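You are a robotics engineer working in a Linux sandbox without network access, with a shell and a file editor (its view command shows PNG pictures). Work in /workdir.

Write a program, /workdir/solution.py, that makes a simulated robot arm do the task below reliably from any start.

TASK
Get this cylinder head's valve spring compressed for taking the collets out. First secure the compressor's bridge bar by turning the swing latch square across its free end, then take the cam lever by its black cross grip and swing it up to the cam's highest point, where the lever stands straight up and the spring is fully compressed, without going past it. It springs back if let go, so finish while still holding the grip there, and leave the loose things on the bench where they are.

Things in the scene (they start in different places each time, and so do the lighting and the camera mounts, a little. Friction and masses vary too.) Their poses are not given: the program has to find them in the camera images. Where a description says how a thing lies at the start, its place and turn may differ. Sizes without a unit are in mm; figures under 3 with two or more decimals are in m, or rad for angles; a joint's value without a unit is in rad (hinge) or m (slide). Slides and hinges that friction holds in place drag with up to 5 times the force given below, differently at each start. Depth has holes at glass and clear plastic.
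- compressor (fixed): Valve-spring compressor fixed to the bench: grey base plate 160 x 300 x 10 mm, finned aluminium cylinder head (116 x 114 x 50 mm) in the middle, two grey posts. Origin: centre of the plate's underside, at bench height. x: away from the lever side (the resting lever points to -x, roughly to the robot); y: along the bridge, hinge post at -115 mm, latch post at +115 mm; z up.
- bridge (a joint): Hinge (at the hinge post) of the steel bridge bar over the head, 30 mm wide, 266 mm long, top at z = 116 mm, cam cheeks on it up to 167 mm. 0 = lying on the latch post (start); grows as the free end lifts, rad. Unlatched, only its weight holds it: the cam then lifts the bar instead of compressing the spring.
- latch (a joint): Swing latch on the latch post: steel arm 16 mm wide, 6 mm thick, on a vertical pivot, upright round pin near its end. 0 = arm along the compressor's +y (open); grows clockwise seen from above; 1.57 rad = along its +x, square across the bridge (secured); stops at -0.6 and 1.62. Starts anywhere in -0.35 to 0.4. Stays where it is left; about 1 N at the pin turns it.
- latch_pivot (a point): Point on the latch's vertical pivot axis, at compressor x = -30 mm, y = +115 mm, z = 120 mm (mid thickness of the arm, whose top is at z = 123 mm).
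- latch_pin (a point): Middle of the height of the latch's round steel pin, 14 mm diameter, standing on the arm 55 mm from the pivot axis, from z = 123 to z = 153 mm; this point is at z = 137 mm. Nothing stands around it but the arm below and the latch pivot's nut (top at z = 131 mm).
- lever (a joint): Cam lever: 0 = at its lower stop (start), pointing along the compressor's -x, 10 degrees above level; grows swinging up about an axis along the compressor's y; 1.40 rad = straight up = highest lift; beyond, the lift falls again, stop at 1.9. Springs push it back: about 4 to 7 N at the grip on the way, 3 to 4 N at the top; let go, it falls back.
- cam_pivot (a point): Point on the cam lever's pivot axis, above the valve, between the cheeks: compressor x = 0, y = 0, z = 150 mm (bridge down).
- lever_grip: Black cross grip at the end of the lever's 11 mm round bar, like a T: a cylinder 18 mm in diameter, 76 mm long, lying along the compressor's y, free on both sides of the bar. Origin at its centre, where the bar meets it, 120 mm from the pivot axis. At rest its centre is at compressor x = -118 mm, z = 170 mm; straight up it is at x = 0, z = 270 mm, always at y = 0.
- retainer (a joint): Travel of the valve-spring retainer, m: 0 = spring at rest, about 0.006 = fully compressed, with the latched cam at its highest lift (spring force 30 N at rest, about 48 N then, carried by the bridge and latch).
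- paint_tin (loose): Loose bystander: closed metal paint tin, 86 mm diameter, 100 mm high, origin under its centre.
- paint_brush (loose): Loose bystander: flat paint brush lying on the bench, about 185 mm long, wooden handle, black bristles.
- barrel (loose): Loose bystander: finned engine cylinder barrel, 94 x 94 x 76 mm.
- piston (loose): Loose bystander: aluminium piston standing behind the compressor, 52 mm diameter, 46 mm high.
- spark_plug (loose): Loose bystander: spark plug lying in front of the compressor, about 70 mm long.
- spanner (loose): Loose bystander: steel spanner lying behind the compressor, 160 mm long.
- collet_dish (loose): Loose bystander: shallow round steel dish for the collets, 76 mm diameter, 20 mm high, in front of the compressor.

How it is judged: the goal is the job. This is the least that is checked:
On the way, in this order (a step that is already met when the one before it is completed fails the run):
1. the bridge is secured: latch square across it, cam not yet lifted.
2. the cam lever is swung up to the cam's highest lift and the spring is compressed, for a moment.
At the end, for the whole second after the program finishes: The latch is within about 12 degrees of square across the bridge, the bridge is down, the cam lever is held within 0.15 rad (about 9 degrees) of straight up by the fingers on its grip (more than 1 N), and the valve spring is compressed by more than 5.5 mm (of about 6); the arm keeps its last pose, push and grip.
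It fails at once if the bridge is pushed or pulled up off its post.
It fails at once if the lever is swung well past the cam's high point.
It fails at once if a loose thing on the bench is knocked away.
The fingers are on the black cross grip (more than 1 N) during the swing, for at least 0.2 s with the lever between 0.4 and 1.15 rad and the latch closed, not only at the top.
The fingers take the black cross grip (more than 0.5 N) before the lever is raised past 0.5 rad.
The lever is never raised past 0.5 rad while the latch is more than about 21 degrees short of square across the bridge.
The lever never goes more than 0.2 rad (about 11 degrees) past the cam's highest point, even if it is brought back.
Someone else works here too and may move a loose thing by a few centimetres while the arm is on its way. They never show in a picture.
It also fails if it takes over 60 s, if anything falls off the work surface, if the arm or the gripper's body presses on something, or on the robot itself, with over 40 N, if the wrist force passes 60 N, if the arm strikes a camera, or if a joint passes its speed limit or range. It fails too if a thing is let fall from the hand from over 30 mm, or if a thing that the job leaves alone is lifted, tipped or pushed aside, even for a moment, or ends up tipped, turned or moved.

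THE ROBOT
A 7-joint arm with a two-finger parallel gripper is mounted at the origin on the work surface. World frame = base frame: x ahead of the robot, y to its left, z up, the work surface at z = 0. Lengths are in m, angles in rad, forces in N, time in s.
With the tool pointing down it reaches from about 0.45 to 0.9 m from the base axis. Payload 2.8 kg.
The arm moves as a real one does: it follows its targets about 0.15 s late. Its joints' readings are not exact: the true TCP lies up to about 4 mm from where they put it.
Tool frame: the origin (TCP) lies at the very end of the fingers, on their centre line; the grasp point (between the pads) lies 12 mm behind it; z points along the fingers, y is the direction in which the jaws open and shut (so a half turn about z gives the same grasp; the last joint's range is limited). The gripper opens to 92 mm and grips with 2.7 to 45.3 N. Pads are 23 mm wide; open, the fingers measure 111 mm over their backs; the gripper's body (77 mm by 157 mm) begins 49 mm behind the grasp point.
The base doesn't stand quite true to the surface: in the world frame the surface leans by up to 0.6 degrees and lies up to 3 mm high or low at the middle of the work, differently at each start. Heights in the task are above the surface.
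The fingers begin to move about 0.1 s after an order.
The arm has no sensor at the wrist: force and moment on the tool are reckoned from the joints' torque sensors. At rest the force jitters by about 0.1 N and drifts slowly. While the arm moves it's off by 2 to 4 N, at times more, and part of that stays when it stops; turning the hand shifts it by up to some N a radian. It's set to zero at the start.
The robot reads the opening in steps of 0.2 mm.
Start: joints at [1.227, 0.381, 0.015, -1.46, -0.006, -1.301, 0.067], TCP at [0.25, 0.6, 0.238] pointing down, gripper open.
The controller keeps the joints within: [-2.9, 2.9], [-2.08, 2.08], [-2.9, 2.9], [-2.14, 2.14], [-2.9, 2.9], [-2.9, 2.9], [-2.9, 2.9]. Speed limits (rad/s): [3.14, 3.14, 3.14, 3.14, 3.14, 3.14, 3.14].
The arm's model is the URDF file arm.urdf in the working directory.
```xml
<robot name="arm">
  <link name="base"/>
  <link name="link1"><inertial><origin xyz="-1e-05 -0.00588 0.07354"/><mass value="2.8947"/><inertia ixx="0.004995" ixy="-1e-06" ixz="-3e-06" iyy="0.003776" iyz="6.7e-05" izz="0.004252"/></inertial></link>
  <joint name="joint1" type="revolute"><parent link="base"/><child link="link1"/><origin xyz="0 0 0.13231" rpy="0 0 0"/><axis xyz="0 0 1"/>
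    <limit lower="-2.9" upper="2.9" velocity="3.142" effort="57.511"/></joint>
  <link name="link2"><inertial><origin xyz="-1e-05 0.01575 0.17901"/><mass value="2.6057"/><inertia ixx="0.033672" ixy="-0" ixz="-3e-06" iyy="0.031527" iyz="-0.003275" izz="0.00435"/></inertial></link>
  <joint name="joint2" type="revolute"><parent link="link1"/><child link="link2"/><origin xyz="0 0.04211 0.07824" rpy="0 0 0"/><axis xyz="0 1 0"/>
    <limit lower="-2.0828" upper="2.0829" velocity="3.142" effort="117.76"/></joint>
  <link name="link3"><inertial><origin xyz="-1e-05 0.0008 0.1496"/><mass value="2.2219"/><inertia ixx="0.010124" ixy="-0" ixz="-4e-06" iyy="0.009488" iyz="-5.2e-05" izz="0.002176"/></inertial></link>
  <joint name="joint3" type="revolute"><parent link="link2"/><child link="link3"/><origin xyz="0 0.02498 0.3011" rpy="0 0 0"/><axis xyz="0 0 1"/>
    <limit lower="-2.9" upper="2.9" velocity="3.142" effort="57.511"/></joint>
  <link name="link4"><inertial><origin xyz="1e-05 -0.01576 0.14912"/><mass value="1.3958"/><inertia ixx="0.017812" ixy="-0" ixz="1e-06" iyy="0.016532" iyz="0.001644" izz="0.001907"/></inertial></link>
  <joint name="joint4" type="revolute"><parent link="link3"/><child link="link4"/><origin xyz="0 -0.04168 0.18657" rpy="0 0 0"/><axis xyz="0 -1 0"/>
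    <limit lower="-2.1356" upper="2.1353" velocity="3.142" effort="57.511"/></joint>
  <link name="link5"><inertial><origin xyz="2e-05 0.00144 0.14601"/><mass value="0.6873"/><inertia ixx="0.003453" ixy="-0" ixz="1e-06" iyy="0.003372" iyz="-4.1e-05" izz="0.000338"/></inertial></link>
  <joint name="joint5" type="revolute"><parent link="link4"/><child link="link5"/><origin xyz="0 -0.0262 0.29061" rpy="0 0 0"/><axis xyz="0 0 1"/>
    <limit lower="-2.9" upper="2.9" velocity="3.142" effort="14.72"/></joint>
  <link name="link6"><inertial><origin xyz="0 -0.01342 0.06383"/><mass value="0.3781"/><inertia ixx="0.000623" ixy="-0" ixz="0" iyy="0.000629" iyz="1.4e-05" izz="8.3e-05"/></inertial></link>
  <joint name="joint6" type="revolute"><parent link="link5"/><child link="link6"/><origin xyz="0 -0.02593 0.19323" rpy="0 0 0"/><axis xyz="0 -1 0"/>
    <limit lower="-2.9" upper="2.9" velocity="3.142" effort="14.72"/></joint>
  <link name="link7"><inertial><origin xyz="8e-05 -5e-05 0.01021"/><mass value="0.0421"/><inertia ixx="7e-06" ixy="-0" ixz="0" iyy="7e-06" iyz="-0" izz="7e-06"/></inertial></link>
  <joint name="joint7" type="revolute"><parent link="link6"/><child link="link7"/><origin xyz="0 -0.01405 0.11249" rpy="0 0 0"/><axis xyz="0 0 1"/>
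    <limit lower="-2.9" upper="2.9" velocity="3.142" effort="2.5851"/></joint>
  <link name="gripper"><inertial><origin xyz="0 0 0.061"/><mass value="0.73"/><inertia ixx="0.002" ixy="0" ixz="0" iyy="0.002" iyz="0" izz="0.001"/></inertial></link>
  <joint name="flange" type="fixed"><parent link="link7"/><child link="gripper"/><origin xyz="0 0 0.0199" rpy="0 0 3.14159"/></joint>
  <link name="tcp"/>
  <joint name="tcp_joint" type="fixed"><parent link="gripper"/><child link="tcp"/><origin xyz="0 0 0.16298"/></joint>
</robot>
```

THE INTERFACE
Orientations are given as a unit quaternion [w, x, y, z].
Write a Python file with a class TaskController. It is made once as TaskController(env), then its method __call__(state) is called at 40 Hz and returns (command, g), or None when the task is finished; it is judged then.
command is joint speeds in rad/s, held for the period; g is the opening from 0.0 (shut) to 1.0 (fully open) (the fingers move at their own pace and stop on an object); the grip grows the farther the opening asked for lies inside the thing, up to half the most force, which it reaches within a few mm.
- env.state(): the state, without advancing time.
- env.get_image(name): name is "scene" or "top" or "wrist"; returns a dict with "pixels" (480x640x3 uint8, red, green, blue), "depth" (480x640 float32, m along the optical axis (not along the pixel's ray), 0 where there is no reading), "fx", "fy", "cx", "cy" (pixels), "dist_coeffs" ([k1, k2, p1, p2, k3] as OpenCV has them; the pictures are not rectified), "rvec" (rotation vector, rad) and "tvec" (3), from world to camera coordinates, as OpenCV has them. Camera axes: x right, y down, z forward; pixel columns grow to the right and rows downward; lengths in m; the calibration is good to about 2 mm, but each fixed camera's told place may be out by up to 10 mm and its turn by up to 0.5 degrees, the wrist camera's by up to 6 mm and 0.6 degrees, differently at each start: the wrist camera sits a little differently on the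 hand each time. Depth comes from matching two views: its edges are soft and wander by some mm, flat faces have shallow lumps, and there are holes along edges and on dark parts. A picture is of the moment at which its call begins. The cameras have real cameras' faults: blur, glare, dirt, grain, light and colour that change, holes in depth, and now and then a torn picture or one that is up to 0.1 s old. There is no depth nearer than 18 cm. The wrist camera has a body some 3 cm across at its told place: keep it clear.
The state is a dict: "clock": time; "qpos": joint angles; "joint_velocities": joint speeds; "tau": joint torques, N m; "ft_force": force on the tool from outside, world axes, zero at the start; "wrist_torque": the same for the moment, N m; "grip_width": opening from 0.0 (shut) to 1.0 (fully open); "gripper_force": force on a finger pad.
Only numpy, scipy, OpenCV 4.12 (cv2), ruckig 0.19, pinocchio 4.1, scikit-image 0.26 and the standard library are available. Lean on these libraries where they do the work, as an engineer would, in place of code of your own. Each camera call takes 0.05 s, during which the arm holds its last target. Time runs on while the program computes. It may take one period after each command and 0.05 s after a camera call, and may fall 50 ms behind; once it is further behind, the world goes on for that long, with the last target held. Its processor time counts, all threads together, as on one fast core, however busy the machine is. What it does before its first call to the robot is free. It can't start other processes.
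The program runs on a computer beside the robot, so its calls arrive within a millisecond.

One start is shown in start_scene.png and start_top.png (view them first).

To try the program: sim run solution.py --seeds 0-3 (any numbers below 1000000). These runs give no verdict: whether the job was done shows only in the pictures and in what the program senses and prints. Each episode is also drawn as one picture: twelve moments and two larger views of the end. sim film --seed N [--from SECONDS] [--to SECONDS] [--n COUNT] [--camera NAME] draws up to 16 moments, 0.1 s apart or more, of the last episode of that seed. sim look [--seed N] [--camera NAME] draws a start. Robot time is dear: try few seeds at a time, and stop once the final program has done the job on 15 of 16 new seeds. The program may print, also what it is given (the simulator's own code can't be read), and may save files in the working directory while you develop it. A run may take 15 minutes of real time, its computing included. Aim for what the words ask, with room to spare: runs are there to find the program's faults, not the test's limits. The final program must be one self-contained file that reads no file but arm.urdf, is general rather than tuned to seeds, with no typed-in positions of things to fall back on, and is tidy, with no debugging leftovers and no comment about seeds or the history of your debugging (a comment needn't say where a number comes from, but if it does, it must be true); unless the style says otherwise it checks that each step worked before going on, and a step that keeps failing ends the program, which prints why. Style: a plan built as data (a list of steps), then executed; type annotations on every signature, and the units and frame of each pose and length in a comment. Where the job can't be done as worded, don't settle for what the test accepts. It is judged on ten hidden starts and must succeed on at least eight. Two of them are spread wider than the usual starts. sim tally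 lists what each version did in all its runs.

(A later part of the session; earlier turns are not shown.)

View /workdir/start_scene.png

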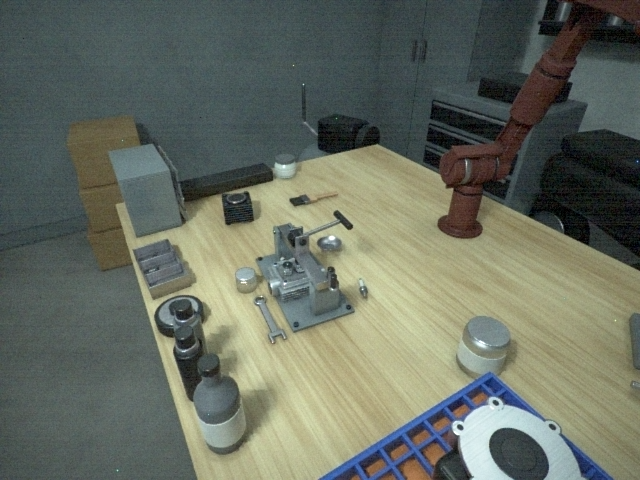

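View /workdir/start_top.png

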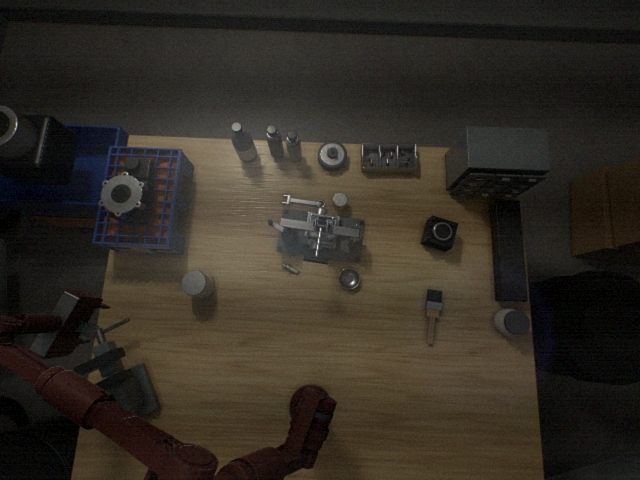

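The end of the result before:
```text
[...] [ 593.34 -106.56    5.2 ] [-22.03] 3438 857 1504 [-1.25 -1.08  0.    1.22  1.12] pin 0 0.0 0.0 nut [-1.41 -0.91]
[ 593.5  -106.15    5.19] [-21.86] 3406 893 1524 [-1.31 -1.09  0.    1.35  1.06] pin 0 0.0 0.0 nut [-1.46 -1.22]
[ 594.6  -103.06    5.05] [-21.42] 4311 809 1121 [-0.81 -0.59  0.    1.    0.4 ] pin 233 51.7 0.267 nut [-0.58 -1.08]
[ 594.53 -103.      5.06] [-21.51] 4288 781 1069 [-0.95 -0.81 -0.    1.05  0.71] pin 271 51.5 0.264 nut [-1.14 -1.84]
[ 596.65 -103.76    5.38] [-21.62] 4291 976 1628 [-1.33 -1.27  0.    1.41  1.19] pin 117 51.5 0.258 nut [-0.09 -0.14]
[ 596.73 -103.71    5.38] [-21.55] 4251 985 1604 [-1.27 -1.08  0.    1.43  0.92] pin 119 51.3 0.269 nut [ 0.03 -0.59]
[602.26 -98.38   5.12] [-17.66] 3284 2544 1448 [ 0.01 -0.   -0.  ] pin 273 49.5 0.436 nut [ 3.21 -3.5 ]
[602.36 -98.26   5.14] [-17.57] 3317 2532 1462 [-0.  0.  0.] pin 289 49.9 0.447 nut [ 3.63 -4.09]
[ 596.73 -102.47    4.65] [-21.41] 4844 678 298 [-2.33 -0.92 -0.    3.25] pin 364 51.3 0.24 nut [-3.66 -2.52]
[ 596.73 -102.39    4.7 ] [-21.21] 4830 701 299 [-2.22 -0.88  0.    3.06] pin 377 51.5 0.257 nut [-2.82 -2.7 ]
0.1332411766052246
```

```bash
cd /workdir; cat > solution.py <<'E'
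"""Latch a valve-spring compressor's bridge, then swing its cam lever upright and hold it.

The job is the list PLAN near the end of this file; TaskController executes it.

Units are m, rad, N and s throughout. Frames:
  world       the robot's base: x ahead, y left, z up.
  compressor  origin under the middle of the base plate; x away from the resting lever,
              y along the bridge towards the latch, z up from the bench.
  tool        origin at the fingertips (TCP), z along the fingers, y across the jaws.
A Pose is a 4x4 matrix whose translation is in m.
"""
from __future__ import annotations

from dataclasses import dataclass
from typing import Any, Callable, Iterator, Protocol

import cv2
import numpy as np
import pinocchio as pin
import ruckig
from scipy.spatial.transform import Rotation

Array = np.ndarray
Pose = np.ndarray
Image = dict[str, Any]
State = dict[str, Any]
Command = tuple[Array, float]  # joint speeds in rad/s, opening as a share of MAX_OPENING
Commands = Iterator[Command]

# The robot.
PERIOD = 0.025  # s
SETTLE_TIME = 0.4  # s for the arm to catch up with its target
MAX_OPENING = 0.092  # m between the pads
JOINT_MARGIN = 0.02  # rad kept from the ends of each joint's range
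JOINT_SPEED = np.array([1.0] * 6 + [2.0])  # rad/s in free moves
FORCE_LIMIT = 25.0  # N of change in the tool force that stops a move near the compressor

# The compressor: m, compressor frame; angles in rad.
BRIDGE_TOP = 0.116
BRIDGE_HALF_WIDTH = 0.015
BRIDGE_HALF_LENGTH = 0.133
LATCH_PIVOT = np.array([-0.030, 0.115])  # x, y
LATCH_RADIUS = 0.055  # pivot to pin
LATCH_SQUARE = np.pi / 2
PIN_TOP = 0.153
PIN_DIAMETER = 0.014
CAM_HEIGHT = 0.150
LEVER_RADIUS = 0.120  # pivot to grip
LEVER_UPRIGHT = 1.40
LEVER_REST_SLOPE = np.pi / 2 - LEVER_UPRIGHT  # above level
BAR_RADIUS = 0.0055
GRIP_DIAMETER = 0.018
GRIP_HALF_LENGTH = 0.038

# Where the fingers take hold: m, compressor frame.
PIN_TIP_HEIGHT = 0.134  # z of the fingertips, clear of the latch arm
GRIP_SIDE = 0.024  # y of the pads' middle, beside the lever's bar
GRIP_DEPTH = 0.018  # fingertips below the grip's axis


class StepFailed(Exception):
    """An action's check did not pass; the message says why."""


def require(condition: bool, why: str) -> None:
    if not condition:
        raise StepFailed(why)


# ---------------------------------------------------------------- geometry


def planar_pose(x: float, y: float, z: float, yaw: float) -> Pose:
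    """Frame at (x, y, z) m of its parent frame, turned by yaw rad about the parent's z."""
    pose = np.eye(4)
    pose[:3, :3] = Rotation.from_euler("z", yaw).as_matrix()
    pose[:3, 3] = x, y, z
    return pose


def hand_down(x: float, y: float, z: float, yaw: float) -> Pose:
    """Tool pose pointing down: TCP at (x, y, z) m, tool x at yaw rad from the parent's x."""
    return planar_pose(x, y, z, yaw) @ np.diag([1.0, -1.0, -1.0, 1.0])


def hand_on_pin(angle: float) -> Pose:
    """Tool pose (compressor frame) on the pin at a latch angle in rad, jaws along its path."""
    x, y = LATCH_PIVOT + LATCH_RADIUS * np.array([np.sin(angle), np.cos(angle)])
    return hand_down(x, y, PIN_TIP_HEIGHT, np.pi / 2 - angle)


def hand_on_grip(angle: float) -> Pose:
    """Tool pose (compressor frame) on the grip at a lever angle in rad.

    The hand stays vertical with its jaws along x and the round grip turns between the pads,
    so at the top the pads alone fix the lever's angle, however far the grip has slid on them.
    """
    slope = LEVER_REST_SLOPE + angle
    height = CAM_HEIGHT + LEVER_RADIUS * np.sin(slope)
    return hand_down(-LEVER_RADIUS * np.cos(slope), GRIP_SIDE, height - GRIP_DEPTH, np.pi / 2)


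def shifted(pose: Pose, offset: Array) -> Pose:
    """The pose moved by an offset in m along its parent frame's axes."""
    return planar_pose(*offset, 0.0) @ pose


def to_local(points: Array, frame: Pose) -> Array:
    """World points (N x 3, m) in the given frame."""
    return (points - frame[:3, 3]) @ frame[:3, :3]


def mean_pose(poses: list[Pose]) -> Pose:
    """Mean of nearby poses that share a parent frame."""
    stack = np.array(poses)
    mean = stack.mean(axis=0)
    mean[:3, :3] = Rotation.from_matrix(stack[:, :3, :3]).mean().as_matrix()
    return mean


def pose_error(actual: Pose, wanted: Pose) -> Array:
    """Shift (m) and rotation vector (rad) from actual to wanted, in their parent frame."""
    return np.r_[wanted[:3, 3] - actual[:3, 3], pin.log3(wanted[:3, :3] @ actual[:3, :3].T)]


# ---------------------------------------------------------------- perception


def point_cloud(image: Image) -> Array:
    """The picture's depth readings as world points (N x 3, m)."""
    rows, cols = np.nonzero(image["depth"] > 0)
    require(len(rows) > 5000, "the picture has almost no depth")
    matrix = np.array([[image["fx"], 0, image["cx"]], [0, image["fy"], image["cy"]], [0, 0, 1]])
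    pixels = np.stack([cols, rows], axis=1).astype(np.float32)[:, None]
    rays = cv2.undistortPoints(pixels, matrix, np.asarray(image["dist_coeffs"]))[:, 0]
    points = np.c_[rays, np.ones(len(rays))] * image["depth"][rows, cols][:, None]
    return (points - image["tvec"]) @ cv2.Rodrigues(np.asarray(image["rvec"]))[0]


def bench_plane(points: Array) -> Array:
    """(a, b, c) of the bench surface z = a x + b y + c, in m, from world points."""
    low = points[np.abs(points[:, 2]) < 0.04][::7]
    require(len(low) > 200, "the bench is not in view")
    design = np.c_[low[:, :2], np.ones(len(low))]
    plane = np.array([0.0, 0.0, np.median(low[:, 2])])
    for tolerance in (0.015, 0.008, 0.005):  # m off the plane
        near = np.abs(design @ plane - low[:, 2]) < tolerance
        plane = np.linalg.lstsq(design[near], low[near, 2], rcond=None)[0]
    return plane


def outline(x: Array, y: Array, margin: float) -> Array:
    """Which (x, y) lie within margin of the bridge or resting lever (m, compressor frame)."""
    grip_x = -LEVER_RADIUS * np.cos(LEVER_REST_SLOPE)
    bridge = (np.abs(x) < BRIDGE_HALF_WIDTH + margin) & (np.abs(y) < BRIDGE_HALF_LENGTH + margin)
    bar = (grip_x < x) & (x < 0) & (np.abs(y) < BAR_RADIUS + margin)
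    grip = (np.abs(x - grip_x) < GRIP_DIAMETER / 2 + margin) & (np.abs(y) < GRIP_HALF_LENGTH + margin)
    return bridge | bar | grip


def find_compressor(points: Array) -> Pose:
    """Rough world pose of the compressor: its outline matched to a height map of the bench."""
    cell = 0.005  # m
    corner, size = np.array([0.25, -0.55]), np.array([0.75, 1.10])  # searched area: m, world x, y
    points = points[np.all((points[:, :2] > corner) & (points[:, :2] < corner + size), axis=1)]
    heights = points[:, 2] - np.c_[points[:, :2], np.ones(len(points))] @ bench_plane(points)
    grid = np.full((size / cell).astype(int) + 2, -np.inf)
    np.maximum.at(grid, tuple(((points[:, :2] - corner) / cell).astype(int).T), heights)
    in_band = (grid > 0.09) & (grid < 0.20)  # m above the bench: bridge and lever
    votes = (np.where(in_band, 1, -1) * np.isfinite(grid)).astype(np.float32)

    patch = np.stack(np.mgrid[-36:37, -36:37], axis=-1) * cell  # m from its middle, world axes
    matches = []
    for yaw in np.arange(-1.2, 1.21, 0.04):
        x, y = np.moveaxis(patch @ planar_pose(0, 0, 0, yaw)[:2, :2], -1, 0)
        inside = outline(x, y, 0.0)
        around = outline(x, y, 0.035) & ~outline(x, y, 0.012)
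        kernel = (inside / inside.sum() - around / around.sum()).astype(np.float32) / 2
        scores = cv2.filter2D(votes, -1, kernel, borderType=cv2.BORDER_CONSTANT)
        index = np.array(np.unravel_index(scores.argmax(), scores.shape))
        matches.append((scores.max(), *(corner + (index + 0.5) * cell), yaw))
    score, x, y, yaw = max(matches)
    require(score > 0.45, f"nothing on the bench looks like the compressor (match {score:.2f})")
    return planar_pose(x, y, 0.0, yaw)


def fit_compressor(points: Array, guess: Pose) -> Pose:
    """World pose of the compressor from a close view's world points (m) and a rough pose.

    The bench gives height and tilt. The centre lines of the bridge's top and of the lever's bar
    give the rest, as soft depth edges widen a part but hardly move its middle.
    """
    x0, y0 = guess[:2, 3]
    points = points[np.hypot(points[:, 0] - x0, points[:, 1] - y0) < 0.26]
    a, b, c = bench_plane(points)
    frame = planar_pose(x0, y0, a * x0 + b * y0 + c, np.arctan2(guess[1, 0], guess[0, 0]))
    frame[:3, :3] = Rotation.from_rotvec([b, -a, 0.0]).as_matrix() @ frame[:3, :3]
    points = points[to_local(points, frame)[:, 2] > BRIDGE_TOP - 0.01]

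    for margin in (0.030, 0.015, 0.008, 0.005, 0.005):  # m searched beside each part
        x, y, z = to_local(points, frame).T
        bridge = (np.abs(z - BRIDGE_TOP) < 0.003) & (np.abs(x) < BRIDGE_HALF_WIDTH + margin)
        bridge &= (np.abs(y) > 0.045) & (np.abs(y) < 0.090)  # between the cam and the posts
        bar_top = CAM_HEIGHT - x * np.tan(LEVER_REST_SLOPE) + BAR_RADIUS
        bar = (np.abs(z - bar_top) < 0.004) & (np.abs(y) < BAR_RADIUS + margin)
        bar &= (x > -0.10) & (x < -0.04)  # between the grip and the cam
        halves = [bridge & (y > 0), bridge & (y < 0)]
        require(min(part.sum() for part in (*halves, bar)) > 30,
                "the bridge and the resting lever are not both in view")
        rows = [[1, 0, -y[half].mean()] for half in halves] + [[0, 1, x[bar].mean()]]
        offsets = [x[half].mean() for half in halves] + [y[bar].mean()]
        dx, dy, turn = np.linalg.solve(rows, offsets)
        frame = frame @ planar_pose(dx, dy, 0.0, turn)
    return frame


def latch_angle(points: Array) -> float:
    """The latch's angle in rad, from the top of its pin among points (m, compressor frame)."""
    spokes = points[np.abs(points[:, 2] - PIN_TOP) < 0.005, :2] - LATCH_PIVOT
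    spokes = spokes[np.abs(np.linalg.norm(spokes, axis=1) - LATCH_RADIUS) < 0.012]
    require(len(spokes) > 25, "the latch's pin is not in view")
    centre = np.median(spokes, axis=0)
    require(np.median(np.linalg.norm(spokes - centre, axis=1)) < PIN_DIAMETER * 0.6,
            "what stands beside the latch's pivot is not its pin")
    return float(np.arctan2(centre[0], centre[1]))


# ---------------------------------------------------------------- the arm


def progress(speed: float, acceleration: float) -> Iterator[float]:
    """A smooth ramp from 0 to 1, one value each period; the limits are per s and per s^2."""
    request = ruckig.InputParameter(1)
    request.target_position = [1.0]
    request.current_position = [0.0]
    request.max_velocity = [speed]
    request.max_acceleration = [acceleration]
    request.max_jerk = [8 * acceleration]
    ramp = ruckig.Trajectory(1)
    ruckig.Ruckig(1).calculate(request, ramp)
    for time in np.arange(PERIOD, ramp.duration + PERIOD, PERIOD):
        yield ramp.at_time(min(time, ramp.duration))[0][0]


class Arm:
    """Kinematics, readings and motions. Each motion is a generator of one command a period."""

    def __init__(self) -> None:
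        self.model = pin.buildModelFromUrdf("arm.urdf")
        self.data = self.model.createData()
        self.tcp = self.model.getFrameId("tcp")
        self.state: State = {}
        self.opening = MAX_OPENING  # m, as ordered

    @property
    def joints(self) -> Array:
        """Joint readings, rad."""
        return np.array(self.state["qpos"], dtype=float)

    @property
    def pose(self) -> Pose:
        """Tool pose in the world, from the joint readings."""
        return self.forward(self.joints)

    @property
    def force(self) -> Array:
        """Force on the tool, N, world axes; it drifts, so only its changes are used."""
        return np.array(self.state["ft_force"], dtype=float)

    @property
    def width(self) -> float:
        """Gap between the pads, m."""
        return self.state["grip_width"] * MAX_OPENING

    def holds(self, diameter: float) -> bool:
        """Whether the pads press on something of this diameter in m."""
        return abs(self.width - diameter) < 0.003 and self.state["gripper_force"] > 1.5

    def forward(self, joints: Array) -> Pose:
        """Tool pose in the world at joint angles in rad."""
        pin.framesForwardKinematics(self.model, self.data, joints)
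        return self.data.oMf[self.tcp].homogeneous.copy()

    def inverse(self, pose: Pose, seed: Array) -> Array:
        """Joint angles in rad, near seed, for a tool pose in the world."""
        joints = seed.copy()
        freedom = np.diag([1, 1, 0.02, 1, 1, 1, 1])  # a stiff joint 3 keeps the elbow up
        for _ in range(100):
            error = pose_error(self.forward(joints), pose)
            if np.linalg.norm(error) < 1e-6:
                break
            jacobian = pin.computeFrameJacobian(
                self.model, self.data, joints, self.tcp, pin.LOCAL_WORLD_ALIGNED)
            normal = jacobian @ freedom @ jacobian.T + 1e-6 * np.eye(6)
            step = freedom @ jacobian.T @ np.linalg.solve(normal, error)
            joints += step * min(1.0, 0.2 / np.abs(step).max())
        in_range = np.all(np.abs(joints) < self.model.upperPositionLimit - JOINT_MARGIN)
        require(np.linalg.norm(error) < 1e-4 and in_range, f"{pose[:3, 3].round(3)} m is out of reach")
        return joints

    def command(self, change: Array) -> Command:
        """The command that changes the joint targets by this many rad in one period."""
        return change / PERIOD, self.opening / MAX_OPENING

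    def wait(self, seconds: float) -> Commands:
        for _ in range(round(seconds / PERIOD)):
            yield self.command(np.zeros(7))

    def travel(self, goal: Pose) -> Commands:
        """Move through free space, in joint space, to a downward tool pose in the world."""
        start = self.joints
        seed = start.copy()
        seed[0] = np.arctan2(goal[1, 3], goal[0, 3])
        seed[6] = seed[0] - np.arctan2(goal[1, 0], goal[0, 0])
        change = self.inverse(goal, seed) - start
        speed = 1 / max(np.max(np.abs(change) / JOINT_SPEED), 0.01)
        done = 0.0
        for share in progress(speed, 2 * speed):
            yield self.command(change * (share - done))
            done = share
        yield from self.wait(SETTLE_TIME)

    def follow(self, path: Callable[[float], Pose], length: float, speed: float,
               guarded: bool = True) -> Commands:
        """Follow world tool poses path(0..1), length m long, at up to speed m/s.

        A guarded move fails when the force on the tool changes by FORCE_LIMIT.
        """
        joints, force_before = self.joints, self.force
        rate = speed / max(length, 0.001)
        for share in progress(rate, 3 * rate):
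            load = np.linalg.norm(self.force - force_before)
            require(not guarded or load < FORCE_LIMIT, f"the hand met {load:.0f} N")
            target = self.inverse(path(share), joints)
            yield self.command(target - joints)
            joints = target
        yield from self.wait(SETTLE_TIME)

    def slide(self, goal: Pose, speed: float, guarded: bool = True) -> Commands:
        """Move in a straight line to a tool pose in the world at up to speed m/s."""
        start = self.pose
        error = pose_error(start, goal)

        def line(share: float) -> Pose:
            pose = shifted(start, share * error[:3])
            pose[:3, :3] = pin.exp3(share * error[3:]) @ start[:3, :3]
            return pose

        yield from self.follow(line, float(np.linalg.norm(error[:3])), speed, guarded)


# ---------------------------------------------------------------- actions


@dataclass(frozen=True)
class Handle:
    """A round part that the fingers swing about a hinge."""

    name: str
    diameter: float  # m
    radius: float  # m from the hinge
    hand: Callable[[float], Pose]  # hinge angle in rad -> tool pose in the compressor frame


PIN = Handle("latch pin", PIN_DIAMETER, LATCH_RADIUS, hand_on_pin)
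GRIP = Handle("lever grip", GRIP_DIAMETER, LEVER_RADIUS, hand_on_grip)


class Job:
    """What the actions share: the robot, and what is known of the compressor so far."""

    def __init__(self, env: Any) -> None:
        self.env = env
        self.arm = Arm()
        self.frame: Pose | None = None  # the compressor in the world
        self.angles: dict[Handle, float] = {}  # rad of each handle's hinge

    def hand_on(self, handle: Handle) -> Pose:
        """World tool pose that holds the handle where it now is."""
        return self.frame @ handle.hand(self.angles[handle])

    def close_view(self) -> tuple[Pose, Array]:
        """The compressor's world pose as the wrist camera sees it, and that view's points in
        the compressor frame (m), where the camera's mounting error drops out."""
        points = np.vstack([point_cloud(self.env.get_image("wrist"))[i::2] for i in range(2)])
        frame = fit_compressor(points, self.frame)
        return frame, to_local(points, frame)


class Action(Protocol):
    def run(self, job: Job) -> Commands:
        """Yield commands until done; raise StepFailed if it did not work."""


@dataclass(frozen=True)
class FindCompressor:
    """Locate the compressor to a centimetre or two with a fixed camera."""

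    camera: str

    def run(self, job: Job) -> Commands:
        job.frame = find_compressor(point_cloud(job.env.get_image(self.camera)))
        yield from job.arm.wait(PERIOD)


@dataclass(frozen=True)
class MeasureCompressor:
    """Locate it closely from views half a turn apart, whose mean is free of the sideways
    error in the wrist camera's mounting."""

    views: tuple[Pose, Pose]  # tool poses, compressor frame

    def run(self, job: Job) -> Commands:
        fits = []
        for view in self.views:
            yield from job.arm.travel(job.frame @ view)
            fits.append(job.close_view()[0])
        job.frame = mean_pose(fits)
        job.angles[GRIP] = 0.0  # the fit found the lever's bar at its resting slope
        gap = pose_error(*fits)
        require(np.linalg.norm(gap[:3]) < 0.028 and abs(gap[5]) < 0.03, "the two views disagree")


@dataclass(frozen=True)
class ReadLatch:
    """Measure the latch's angle with the wrist camera."""

    view: Pose  # tool pose, compressor frame

    def run(self, job: Job) -> Commands:
        yield from job.arm.travel(job.frame @ self.view)
        job.angles[PIN] = latch_angle(job.close_view()[1])


@dataclass(frozen=True)
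class Rise:
    """Lift the hand straight up."""

    height: float  # m, world z of the TCP

    def run(self, job: Job) -> Commands:
        goal = job.arm.pose
        goal[2, 3] = max(goal[2, 3], self.height)
        yield from job.arm.slide(goal, speed=0.15, guarded=False)


@dataclass(frozen=True)
class Open:
    """Open the jaws."""

    width: float  # m

    def run(self, job: Job) -> Commands:
        job.arm.opening = self.width
        for _ in range(round(2.0 / PERIOD)):
            if abs(job.arm.width - self.width) < 0.003:
                return
            yield from job.arm.wait(PERIOD)
        raise StepFailed("the jaws did not reach their opening")


@dataclass(frozen=True)
class Straddle:
    """Come down from above until the handle is between the open jaws."""

    handle: Handle
    clearance: float  # m above the hold, world z, from where the hand comes straight down

    def run(self, job: Job) -> Commands:
        hold = job.hand_on(self.handle)
        yield from job.arm.travel(shifted(hold, np.array([0.0, 0.0, self.clearance])))
        yield from job.arm.slide(hold, speed=0.04)
        miss = np.linalg.norm(pose_error(job.arm.pose, hold)[:3])
        require(miss < 0.005, f"the hand stopped {miss * 1000:.0f} mm from the {self.handle.name}")


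@dataclass(frozen=True)
class Pinch:
    """Close the jaws slowly, letting the hand give way across them to centre on the handle."""

    handle: Handle
    squeeze: float  # m by which the ordered opening lies inside the handle

    def run(self, job: Job) -> Commands:
        arm = job.arm
        closing_speed = 0.012  # m/s
        give, dead_band, max_speed = 0.001, 2.0, 0.008  # m/s per N, N, m/s
        joints, pose, force_before = arm.joints, arm.pose, arm.force
        across = pose[:3, 1].copy()  # the jaws' direction, world axes
        closed = self.handle.diameter - self.squeeze
        arm.opening = self.handle.diameter + 0.012
        duration = (arm.opening - closed) / closing_speed + 0.6  # s
        for _ in range(round(duration / PERIOD)):
            arm.opening = max(closed, arm.opening - closing_speed * PERIOD)
            push = float((arm.force - force_before) @ across)
            speed = np.clip(give * (push - np.clip(push, -dead_band, dead_band)), -max_speed, max_speed)
            pose = shifted(pose, across * speed * PERIOD)
            target = arm.inverse(pose, joints)
            yield arm.command(target - joints)
            joints = target
        require(arm.holds(self.handle.diameter),
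                f"the jaws closed to {arm.width * 1000:.1f} mm and do not hold the {self.handle.name}")


@dataclass(frozen=True)
class Swing:
    """Carry the held handle along its arc, laid out from where the hand really took it."""

    handle: Handle
    angle: float  # rad of its hinge to end at
    speed: float  # m/s along the arc

    def run(self, job: Job) -> Commands:
        arm, handle = job.arm, self.handle
        start = job.angles[handle]
        offset = pose_error(job.hand_on(handle), arm.pose)[:3]

        def arc(share: float) -> Pose:
            require(arm.width > handle.diameter / 2, f"the {handle.name} slipped from the fingers")
            job.angles[handle] = start + share * (self.angle - start)
            return shifted(job.hand_on(handle), offset)

        yield from arm.follow(arc, handle.radius * abs(self.angle - start), self.speed)


@dataclass(frozen=True)
class LowerLever:
    """Bring the lever back to its stop if it is still held, so that it is not let fall."""

    speed: float  # m/s along the arc

    def run(self, job: Job) -> Commands:
        if job.arm.holds(GRIP.diameter):
            yield from Swing(GRIP, 0.0, self.speed).run(job)
        job.angles[GRIP] = 0.0


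@dataclass(frozen=True)
class CheckLatchSquare:
    """Check the angle last read from the latch."""

    tolerance: float  # rad

    def run(self, job: Job) -> Commands:
        angle = job.angles[PIN]
        require(abs(angle - LATCH_SQUARE) < self.tolerance, f"the latch stands at {angle:.2f} rad")
        yield from job.arm.wait(PERIOD)


@dataclass(frozen=True)
class CheckLeverUpright:
    """Check that the grip is held above the cam's pivot."""

    tolerance: float  # rad

    def run(self, job: Job) -> Commands:
        yield from job.arm.wait(SETTLE_TIME)
        require(job.arm.holds(GRIP.diameter), "the fingers have lost the lever's grip")
        lean = to_local(job.arm.pose[:3, 3], job.frame)[0] / LEVER_RADIUS
        require(abs(lean) < self.tolerance, f"the lever is {lean:+.2f} rad from upright")


# ---------------------------------------------------------------- the plan


@dataclass(frozen=True)
class Step:
    name: str
    actions: tuple[Action, ...]
    recovery: tuple[Action, ...] = ()  # run after a failed attempt, before the next
    attempts: int = 3


# Tool poses for the wrist camera: m and rad, compressor frame.
VIEW_FROM_HINGE_SIDE = hand_down(0.0, 0.06, 0.32, -np.pi / 2)
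VIEW_FROM_LATCH_SIDE = hand_down(0.0, 0.06, 0.32, np.pi / 2)
TRAVEL_HEIGHT = 0.34  # m, world z of the TCP on the way over the bench
CLEAR_HEIGHT = 0.22  # m, world z of the TCP, above the compressor with its lever down
STRADDLE_WIDTH = 0.045  # m between the pads on the way to or from a handle

PLAN: list[Step] = [
    Step("find the compressor",
         (FindCompressor("top"), Rise(TRAVEL_HEIGHT))),
    Step("measure the compressor",
         (MeasureCompressor((VIEW_FROM_HINGE_SIDE, VIEW_FROM_LATCH_SIDE)),)),
    Step("find the latch",
         (ReadLatch(VIEW_FROM_LATCH_SIDE),)),
    Step("secure the bridge",
         (Open(STRADDLE_WIDTH),
          Straddle(PIN, clearance=0.04),
          Pinch(PIN, squeeze=0.001),
          Swing(PIN, LATCH_SQUARE, speed=0.04),
          Open(STRADDLE_WIDTH),
          Rise(CLEAR_HEIGHT),
          Open(MAX_OPENING),
          ReadLatch(VIEW_FROM_LATCH_SIDE),
          CheckLatchSquare(tolerance=0.12)),
         recovery=(Open(STRADDLE_WIDTH), Rise(CLEAR_HEIGHT), Open(MAX_OPENING),
                   ReadLatch(VIEW_FROM_LATCH_SIDE))),
    Step("compress the spring",
         (Open(STRADDLE_WIDTH),
          Straddle(GRIP, clearance=0.05),
          Pinch(GRIP, squeeze=0.005),
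          Swing(GRIP, LEVER_UPRIGHT, speed=0.05),
          CheckLeverUpright(tolerance=0.08)),
         recovery=(LowerLever(speed=0.05), Open(STRADDLE_WIDTH), Rise(CLEAR_HEIGHT))),
]


def attempt(actions: tuple[Action, ...], job: Job) -> Commands:
    for action in actions:
        yield from action.run(job)


def execute(step: Step, job: Job) -> Commands:
    """Run a step until it works; raise StepFailed once its attempts are used up."""
    for number in range(1, step.attempts + 1):
        try:
            yield from attempt(step.actions, job)
            return
        except StepFailed as failure:
            if number == step.attempts:
                raise
            print(f"{step.name}: attempt {number} failed: {failure}")
        yield from job.arm.wait(SETTLE_TIME)
        yield from attempt(step.recovery, job)


class TaskController:
    """Executes PLAN, one command at each call."""

    def __init__(self, env: Any) -> None:
        self.job = Job(env)
        self.commands = self.run(PLAN)

    def __call__(self, state: State) -> Command | None:
        self.job.arm.state = state
        return next(self.commands, None)

    def run(self, plan: list[Step]) -> Commands:
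        for step in plan:
            try:
                yield from execute(step, self.job)
            except StepFailed as failure:
                print(f"Stopped: could not {step.name}: {failure}")
                return
            print(f"{self.job.arm.state['clock']:5.1f} s  done: {step.name}")
E
cat > dev/tail.py <<'E'


import pickle as _pk, os as _os
_Base = TaskController
_log = []; _cur = ['']
def attempt(actions, job):
    for action in actions:
        _cur[0] = type(action).__name__ + (':' + action.handle.name if hasattr(action, 'handle') else '')
        yield from action.run(job)
        if isinstance(action, ReadLatch): print('   latch', round(job.angles[PIN], 3))
        if isinstance(action, MeasureCompressor): print('   frame', (job.frame[:3, 3]*1e3).round(1), round(np.arctan2(job.frame[1,0], job.frame[0,0]),3))
class TaskController(_Base):
    def __call__(self, state):
        r = super().__call__(state); j = self.job
        _log.append((_cur[0], state, j.arm.pose, j.arm.opening, dict((h.name, a) for h, a in j.angles.items())))
        if r is None:
            i = 0
            while _os.path.exists(f'/workdir/data/r_{i}.pkl'): i += 1
            ims = {n: j.env.get_image(n) for n in ('scene', 'wrist', 'top')}
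            _pk.dump(dict(log=_log, frame=j.frame, ims=ims), open(f'/workdir/data/r_{i}.pkl', 'wb')); print('saved', i)
        return r
E
cat > dev/show.py <<'E'
import pickle,sys,numpy as np
np.set_printoptions(suppress=True,precision=1,linewidth=200)
d=pickle.load(open(f'data/r_{sys.argv[1]}.pkl','rb')); F=d['frame']; last=None
for k,(n,st,T,o,a) in enumerate(d['log']):
    if n!=last: f0=st['ft_force']; print('--',n,round(st['clock'],2)); last=n
    if n.split(':')[0] in('Pinch','Swing','CheckLeverUpright') and k%int(sys.argv[2])==0:
        print(f"{st['clock']:.2f}",(T[:3,3]-F[:3,3])@F[:3,:3]*1e3,(st['ft_force']-f0)@F[:3,:3],f"o {o*1e3:.1f} w {st['grip_width']*92:.1f} gf {st['gripper_force']:.1f}",[round(float(v),2) for v in a.values()])
E
python - <<'E'
from solution import *
a=Arm()
for x in np.arange(.37,.46,.01):
    for z in (.152,):
        try: print(round(x,2),a.inverse(hand_down(x,0.024,z,1.57),np.array([0,.1,.02,-1.9,0,-1.1,-1.57])).round(2))
        except StepFailed as e: print(e)
E
cat solution.py dev/tail.py > dev/dbg.py; sim run dev/dbg.py --seeds 1; python dev/show.py 0 5
```

```text
[0.37  0.024 0.152] m is out of reach
[0.38  0.024 0.152] m is out of reach
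[0.39  0.024 0.152] m is out of reach
[0.4   0.024 0.152] m is out of reach
[0.41  0.024 0.152] m is out of reach
0.42 [ 0.13  0.01  0.02 -2.11 -0.   -1.03 -1.42]
0.43 [ 0.13  0.03  0.02 -2.09 -0.   -1.03 -1.42]
0.44 [ 0.13  0.05  0.02 -2.07 -0.   -1.03 -1.42]
0.45 [ 0.12  0.07  0.02 -2.05 -0.   -1.03 -1.42]
0.46 [ 0.12  0.09  0.02 -2.02 -0.   -1.03 -1.43]
seed 1: ran (32.02 s, 0.07 s of it while the program computed)
  peaks (forces smoothed over 0.04 s; joint_speed as a share of its limit): {'wrist_N': 24.23, 'joint_speed': 0.64}
  printed:
      1.7 s  done: find the compressor
       frame [560.5 -23.4   3. ] 0.289
      6.5 s  done: measure the compressor
       latch -0.088
      7.4 s  done: find the latch
       latch 1.579
     20.0 s  done: secure the bridge
     30.6 s  done: compress the spring
    saved 0
seed 1 drawn, picture: /workdir/pics/film_8_1.png
1 run
-- FindCompressor 0.0
-- Rise 0.15
-- MeasureCompressor 1.7
-- ReadLatch 6.53
-- Open 7.42
-- Straddle:latch pin 7.88
-- Pinch:latch pin 11.1
11.18 [-35.1 169.3 133.9] [ 0.  -0.1 -0. ] o 24.8 w 45.0 gf 0.0 [0.0, -0.09]
11.30 [-35.1 169.3 133.9] [-0.  -0.1 -0.1] o 23.3 w 30.6 gf 0.0 [0.0, -0.09]
11.43 [-35.1 169.3 133.9] [ 0.1 -0.1 -0. ] o 21.8 w 24.1 gf 0.0 [0.0, -0.09]
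11.55 [-35.1 169.3 133.8] [ 0.1 -0.1 -0. ] o 20.3 w 22.3 gf 0.0 [0.0, -0.09]
11.68 [-35.1 169.3 133.8] [ 0.  -0.2 -0.1] o 18.8 w 20.7 gf 0.0 [0.0, -0.09]
11.80 [-35.1 169.3 133.9] [-0.1 -0.2 -0.1] o 17.3 w 19.1 gf 0.0 [0.0, -0.09]
11.93 [-35.1 169.3 133.8] [-0.  -0.2 -0.1] o 15.8 w 17.8 gf 0.0 [0.0, -0.09]
12.05 [-35.2 169.3 133.8] [-1.2 -0.3  0.7] o 14.3 w 16.2 gf 0.4 [0.0, -0.09]
12.18 [-35.7 169.2 133.7] [-2.7  0.3  2.7] o 13.0 w 14.9 gf 1.4 [0.0, -0.09]
12.30 [-35.7 169.3 133.7] [-2.8  0.8  3.2] o 13.0 w 13.5 gf 20.9 [0.0, -0.09]
12.43 [-35.7 169.3 133.7] [-2.9  0.7  3.3] o 13.0 w 13.5 gf 22.6 [0.0, -0.09]
12.55 [-35.7 169.3 133.7] [-2.6  0.8  3.7] o 13.0 w 13.5 gf 22.6 [0.0, -0.09]
12.68 [-35.7 169.3 133.7] [-2.7  1.1  4.4] o 13.0 w 13.5 gf 22.6 [0.0, -0.09]
-- Swing:latch pin 12.78
12.80 [-35.7 169.3 133.7] [-0.1  0.   0.2] o 13.0 w 13.5 gf 22.6 [0.0, -0.09]
12.93 [-35.7 169.3 133.6] [-0.7  0.4  1.9] o 13.0 w 13.5 gf 22.6 [0.0, -0.07]
13.05 [-35.4 169.3 133.6] [-0.3  0.4  1.7] o 13.0 w 13.5 gf 22.6 [0.0, -0.03]
13.18 [-34.1 169.4 133.7] [-0.8  0.3  0.2] o 13.0 w 13.5 gf 22.6 [0.0, 0.05]
13.30 [-30.2 169.6 133.7] [-1.1  1.  -0.1] o 13.0 w 13.5 gf 22.7 [0.0, 0.15]
13.43 [-25.5 169.5 133.7] [-1.3 -0.9 -0.3] o 13.0 w 13.5 gf 22.7 [0.0, 0.24]
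13.55 [-20.6 168.9 133.7] [-0.8  0.1 -1. ] o 13.0 w 13.5 gf 22.7 [0.0, 0.33]
13.68 [-15.8 167.8 133.7] [-1.6 -0.5 -1.2] o 13.0 w 13.5 gf 22.7 [0.0, 0.42]
13.80 [-11.  166.4 133.7] [-0.9 -0.7 -3. ] o 13.0 w 13.5 gf 22.7 [0.0, 0.51]
13.93 [ -6.4 164.4 133.7] [-2.6  0.4 -3.5] o 13.0 w 13.5 gf 22.7 [0.0, 0.6]
14.05 [ -1.9 162.1 133.7] [-2.1 -0.3 -1.1] o 13.0 w 13.5 gf 22.7 [0.0, 0.69]
14.18 [  2.3 159.4 133.7] [-1.7  0.2 -1.7] o 13.0 w 13.5 gf 22.7 [0.0, 0.78]
14.30 [  6.2 156.4 133.7] [-3.   0.  -2.8] o 13.0 w 13.5 gf 22.7 [0.0, 0.87]
14.43 [  9.8 153.  133.7] [-2.4  0.3 -3.4] o 13.0 w 13.5 gf 22.7 [0.0, 0.96]
14.55 [ 13.2 149.2 133.7] [-2.   0.8 -3.4] o 13.0 w 13.5 gf 22.7 [0.0, 1.05]
14.68 [ 16.1 145.2 133.7] [-1.3  0.9 -3. ] o 13.0 w 13.5 gf 22.7 [0.0, 1.15]
14.80 [ 18.8 140.9 133.7] [-1.7  0.2 -3. ] o 13.0 w 13.5 gf 22.7 [0.0, 1.24]
14.93 [ 21.  136.4 133.7] [-3.   2.1 -2.5] o 13.0 w 13.5 gf 22.7 [0.0, 1.33]
15.05 [ 22.8 131.6 133.7] [-3.1  0.7 -3.5] o 13.0 w 13.5 gf 22.7 [0.0, 1.42]
15.18 [ 24.2 126.8 133.7] [-2.6 -0.3 -3.2] o 13.0 w 13.5 gf 22.7 [0.0, 1.5]
15.30 [ 25.  122.2 133.7] [-2.9  1.3 -4.4] o 13.0 w 13.5 gf 22.7 [0.0, 1.55]
15.43 [ 25.4 118.8 133.6] [-2.2  0.6 -3.2] o 13.0 w 13.5 gf 22.7 [0.0, 1.57]
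15.55 [ 25.5 116.9 133.7] [-1.9  0.9 -4.8] o 13.0 w 13.5 gf 22.7 [0.0, 1.57]
15.68 [ 25.5 116.1 133.7] [-1.1  0.9 -5.9] o 13.0 w 13.5 gf 22.7 [0.0, 1.57]
15.80 [ 25.5 115.7 133.7] [-0.3  1.7 -6.9] o 13.0 w 13.5 gf 22.7 [0.0, 1.57]
-- Open 15.93
-- Rise 16.23
-- Open 17.65
-- ReadLatch 18.0
-- CheckLatchSquare 19.88
-- Open 20.0
-- Straddle:lever grip 20.35
-- Pinch:lever grip 23.93
24.02 [-118.2   24.4  152.3] [-0.   0.3 -0.1] o 28.5 w 45.0 gf 0.0 [0.0, 1.58]
24.15 [-118.3   24.1  152.2] [-0.3  0.2 -0.3] o 27.0 w 30.8 gf 0.0 [0.0, 1.58]
24.27 [-118.4   24.   152.2] [-0.3  0.4 -0.1] o 25.5 w 27.7 gf 0.0 [0.0, 1.58]
24.40 [-118.4   24.   152.2] [-0.2  0.4 -0.2] o 24.0 w 25.9 gf 0.0 [0.0, 1.58]
24.52 [-118.4   24.   152.2] [-0.2  0.4 -0.3] o 22.5 w 24.5 gf 0.0 [0.0, 1.58]
24.65 [-118.4   24.   152.2] [-0.2  0.5 -0.3] o 21.0 w 23.0 gf 0.0 [0.0, 1.58]
24.77 [-118.4   24.   152.2] [-0.2  0.4 -0.2] o 19.5 w 21.4 gf 0.0 [0.0, 1.58]
24.90 [-118.4   24.   152.2] [-0.3  0.4 -0.3] o 18.0 w 20.0 gf 0.0 [0.0, 1.58]
25.02 [-118.    23.9  152.2] [-0.2  0.3 -0.1] o 16.5 w 18.5 gf 0.0 [0.0, 1.58]
25.15 [-117.9   23.8  152.2] [-0.3  0.3 -0.3] o 15.0 w 17.8 gf 22.6 [0.0, 1.58]
25.27 [-117.9   23.8  152.2] [-0.2  0.3 -0.3] o 13.5 w 17.8 gf 22.6 [0.0, 1.58]
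25.40 [-117.9   23.8  152.2] [-0.2  0.3 -0.3] o 13.0 w 17.8 gf 22.6 [0.0, 1.58]
25.52 [-117.9   23.8  152.2] [-0.2  0.3 -0.3] o 13.0 w 17.8 gf 22.6 [0.0, 1.58]
25.65 [-117.9   23.8  152.2] [-0.2  0.3 -0.4] o 13.0 w 17.8 gf 22.6 [0.0, 1.58]
25.77 [-117.9   23.8  152.2] [-0.2  0.3 -0.3] o 13.0 w 17.8 gf 22.6 [0.0, 1.58]
25.90 [-117.9   23.8  152.2] [-0.2  0.4 -0.3] o 13.0 w 17.8 gf 22.6 [0.0, 1.58]
-- Swing:lever grip 25.95
26.02 [-117.9   23.8  152.2] [-0.1 -0.1  0.2] o 13.0 w 17.8 gf 22.6 [0.0, 1.58]
26.15 [-117.9   23.8  152.1] [-0.2  0.1  1. ] o 13.0 w 17.8 gf 22.6 [0.02, 1.58]
26.27 [-117.9   23.8  152.5] [ 3.8 -1.6 -3.2] o 13.0 w 17.8 gf 22.6 [0.05, 1.58]
26.40 [-117.6   23.8  154.8] [ 5.7 -1.9 -8.4] o 13.0 w 17.8 gf 22.6 [0.1, 1.58]
26.52 [-116.8   23.6  159. ] [  5.8  -2.8 -10.3] o 13.0 w 17.8 gf 22.6 [0.15, 1.58]
26.65 [-115.7   23.6  163.9] [  5.5  -3.2 -11.7] o 13.0 w 17.8 gf 22.7 [0.21, 1.58]
26.77 [-114.4   23.5  169.2] [  4.3  -3.4 -12.1] o 13.0 w 17.8 gf 22.7 [0.26, 1.58]
26.90 [-112.7   23.5  174.5] [  3.5  -3.  -12.6] o 13.0 w 17.8 gf 22.7 [0.31, 1.58]
27.02 [-110.5   23.5  180.6] [  2.   -2.1 -13.2] o 13.0 w 17.8 gf 22.7 [0.36, 1.58]
27.15 [-107.5   23.4  187.6] [ -0.6  -3.1 -12.7] o 13.0 w 17.8 gf 22.6 [0.41, 1.58]
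27.27 [-104.2   23.3  194.4] [ -0.4  -1.9 -14. ] o 13.0 w 17.8 gf 22.6 [0.47, 1.58]
27.40 [-100.6   23.3  200.8] [ -2.3  -0.3 -13.3] o 13.0 w 17.8 gf 22.7 [0.52, 1.58]
27.52 [-96.8  23.2 206.9] [ -5.4   0.1 -11. ] o 13.0 w 17.8 gf 22.6 [0.57, 1.58]
27.65 [-93.3  23.2 211.7] [-9.1  1.3 -7.8] o 13.0 w 17.8 gf 22.7 [0.62, 1.58]
27.77 [-89.8  23.1 216.4] [-10.4   2.2  -5. ] o 13.0 w 17.8 gf 22.7 [0.68, 1.58]
27.90 [-85.9  23.1 220.9] [-11.9   3.4  -3.8] o 13.0 w 17.8 gf 22.6 [0.73, 1.58]
28.02 [-81.6  23.1 225.6] [-14.1   3.5  -0.5] o 13.0 w 17.8 gf 22.6 [0.78, 1.58]
28.15 [-76.9  23.  230.1] [-15.7   3.9   1.7] o 13.0 w 17.8 gf 22.6 [0.83, 1.58]
28.27 [-71.9  23.  234.5] [-17.2   3.7   4.4] o 13.0 w 17.8 gf 22.6 [0.88, 1.58]
28.40 [-66.4  23.  238.9] [-18.    3.3   7.4] o 13.0 w 17.8 gf 22.6 [0.94, 1.58]
28.52 [-60.5  23.  243.1] [-19.8   4.5   9.9] o 13.0 w 17.8 gf 22.6 [0.99, 1.58]
28.65 [-54.3  23.  247. ] [-19.9   4.5  11.8] o 13.0 w 17.8 gf 22.6 [1.04, 1.58]
28.77 [-47.8  23.1 250.6] [-18.9   4.   13.3] o 13.0 w 17.8 gf 22.6 [1.09, 1.58]
28.90 [-41.1  23.1 253.8] [-17.9   5.1  14.5] o 13.0 w 17.8 gf 22.6 [1.14, 1.58]
29.02 [-34.3  23.1 256.7] [-16.5   4.9  16.5] o 13.0 w 17.8 gf 22.6 [1.2, 1.58]
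29.15 [-27.4  23.1 259.1] [-14.7   5.   16.7] o 13.0 w 17.8 gf 22.6 [1.25, 1.58]
29.27 [-20.6  23.1 260.4] [-14.2   3.7  15.1] o 13.0 w 17.8 gf 22.6 [1.3, 1.58]
29.40 [-14.1  23.1 260.9] [-14.    3.2  13.2] o 13.0 w 17.8 gf 22.6 [1.35, 1.58]
29.52 [ -8.   23.1 261. ] [-11.8   2.6  13.4] o 13.0 w 17.8 gf 22.6 [1.38, 1.58]
29.65 [ -3.2  23.2 261. ] [-11.8   1.5  11.3] o 13.0 w 17.8 gf 22.7 [1.4, 1.58]
29.77 [ -0.7  23.2 260.9] [-11.7   1.6  10.8] o 13.0 w 17.8 gf 22.6 [1.4, 1.58]
29.90 [  0.1  23.2 260.8] [-11.3   1.3  10.8] o 13.0 w 17.8 gf 22.7 [1.4, 1.58]
30.02 [  0.2  23.2 260.8] [-10.5   1.   10.2] o 13.0 w 17.8 gf 22.6 [1.4, 1.58]
30.15 [  0.3  23.2 260.8] [-11.4   1.3  10.5] o 13.0 w 17.8 gf 22.7 [1.4, 1.58]
-- CheckLeverUpright 30.18
30.27 [  0.3  23.2 260.8] [-0. -0. -0.] o 13.0 w 17.8 gf 22.7 [1.4, 1.58]
30.40 [  0.3  23.2 260.8] [ 0.1  0.1 -0.1] o 13.0 w 17.8 gf 22.7 [1.4, 1.58]
30.52 [  0.3  23.2 260.8] [ 0.1  0.1 -0. ] o 13.0 w 17.8 gf 22.7 [1.4, 1.58]
```

View /workdir/pics/film_8_1.png

```bash
cd /workdir; cat > dev/endv.py <<'E'
import pickle,sys,numpy as np,cv2
out=[]
for k in sys.argv[1:]:
    d=pickle.load(open(f'data/r_{k}.pkl','rb')); im=d['ims']['scene']; F=d['frame']
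    K=np.array([[im['fx'],0,im['cx']],[0,im['fy'],im['cy']],[0,0,1]])
    u=cv2.projectPoints((F@[0,0,.19,1])[None,:3].copy(),im['rvec'],im['tvec'],K,None)[0].ravel().astype(int)
    c=cv2.resize(im['pixels'][u[1]-80:u[1]+80,u[0]-60:u[0]+60],(360,480),interpolation=cv2.INTER_CUBIC)
    out.append(np.hstack([c,im and d['ims']['wrist']['pixels'][:,20:620]])[...,::-1])
if len(out)%2: out.append(out[0]*0)
cv2.imwrite('pics/end.png',np.vstack([np.hstack(out[i:i+2]) for i in range(0,len(out),2)]))
E
python dev/endv.py 0
```

View /workdir/pics/end.png

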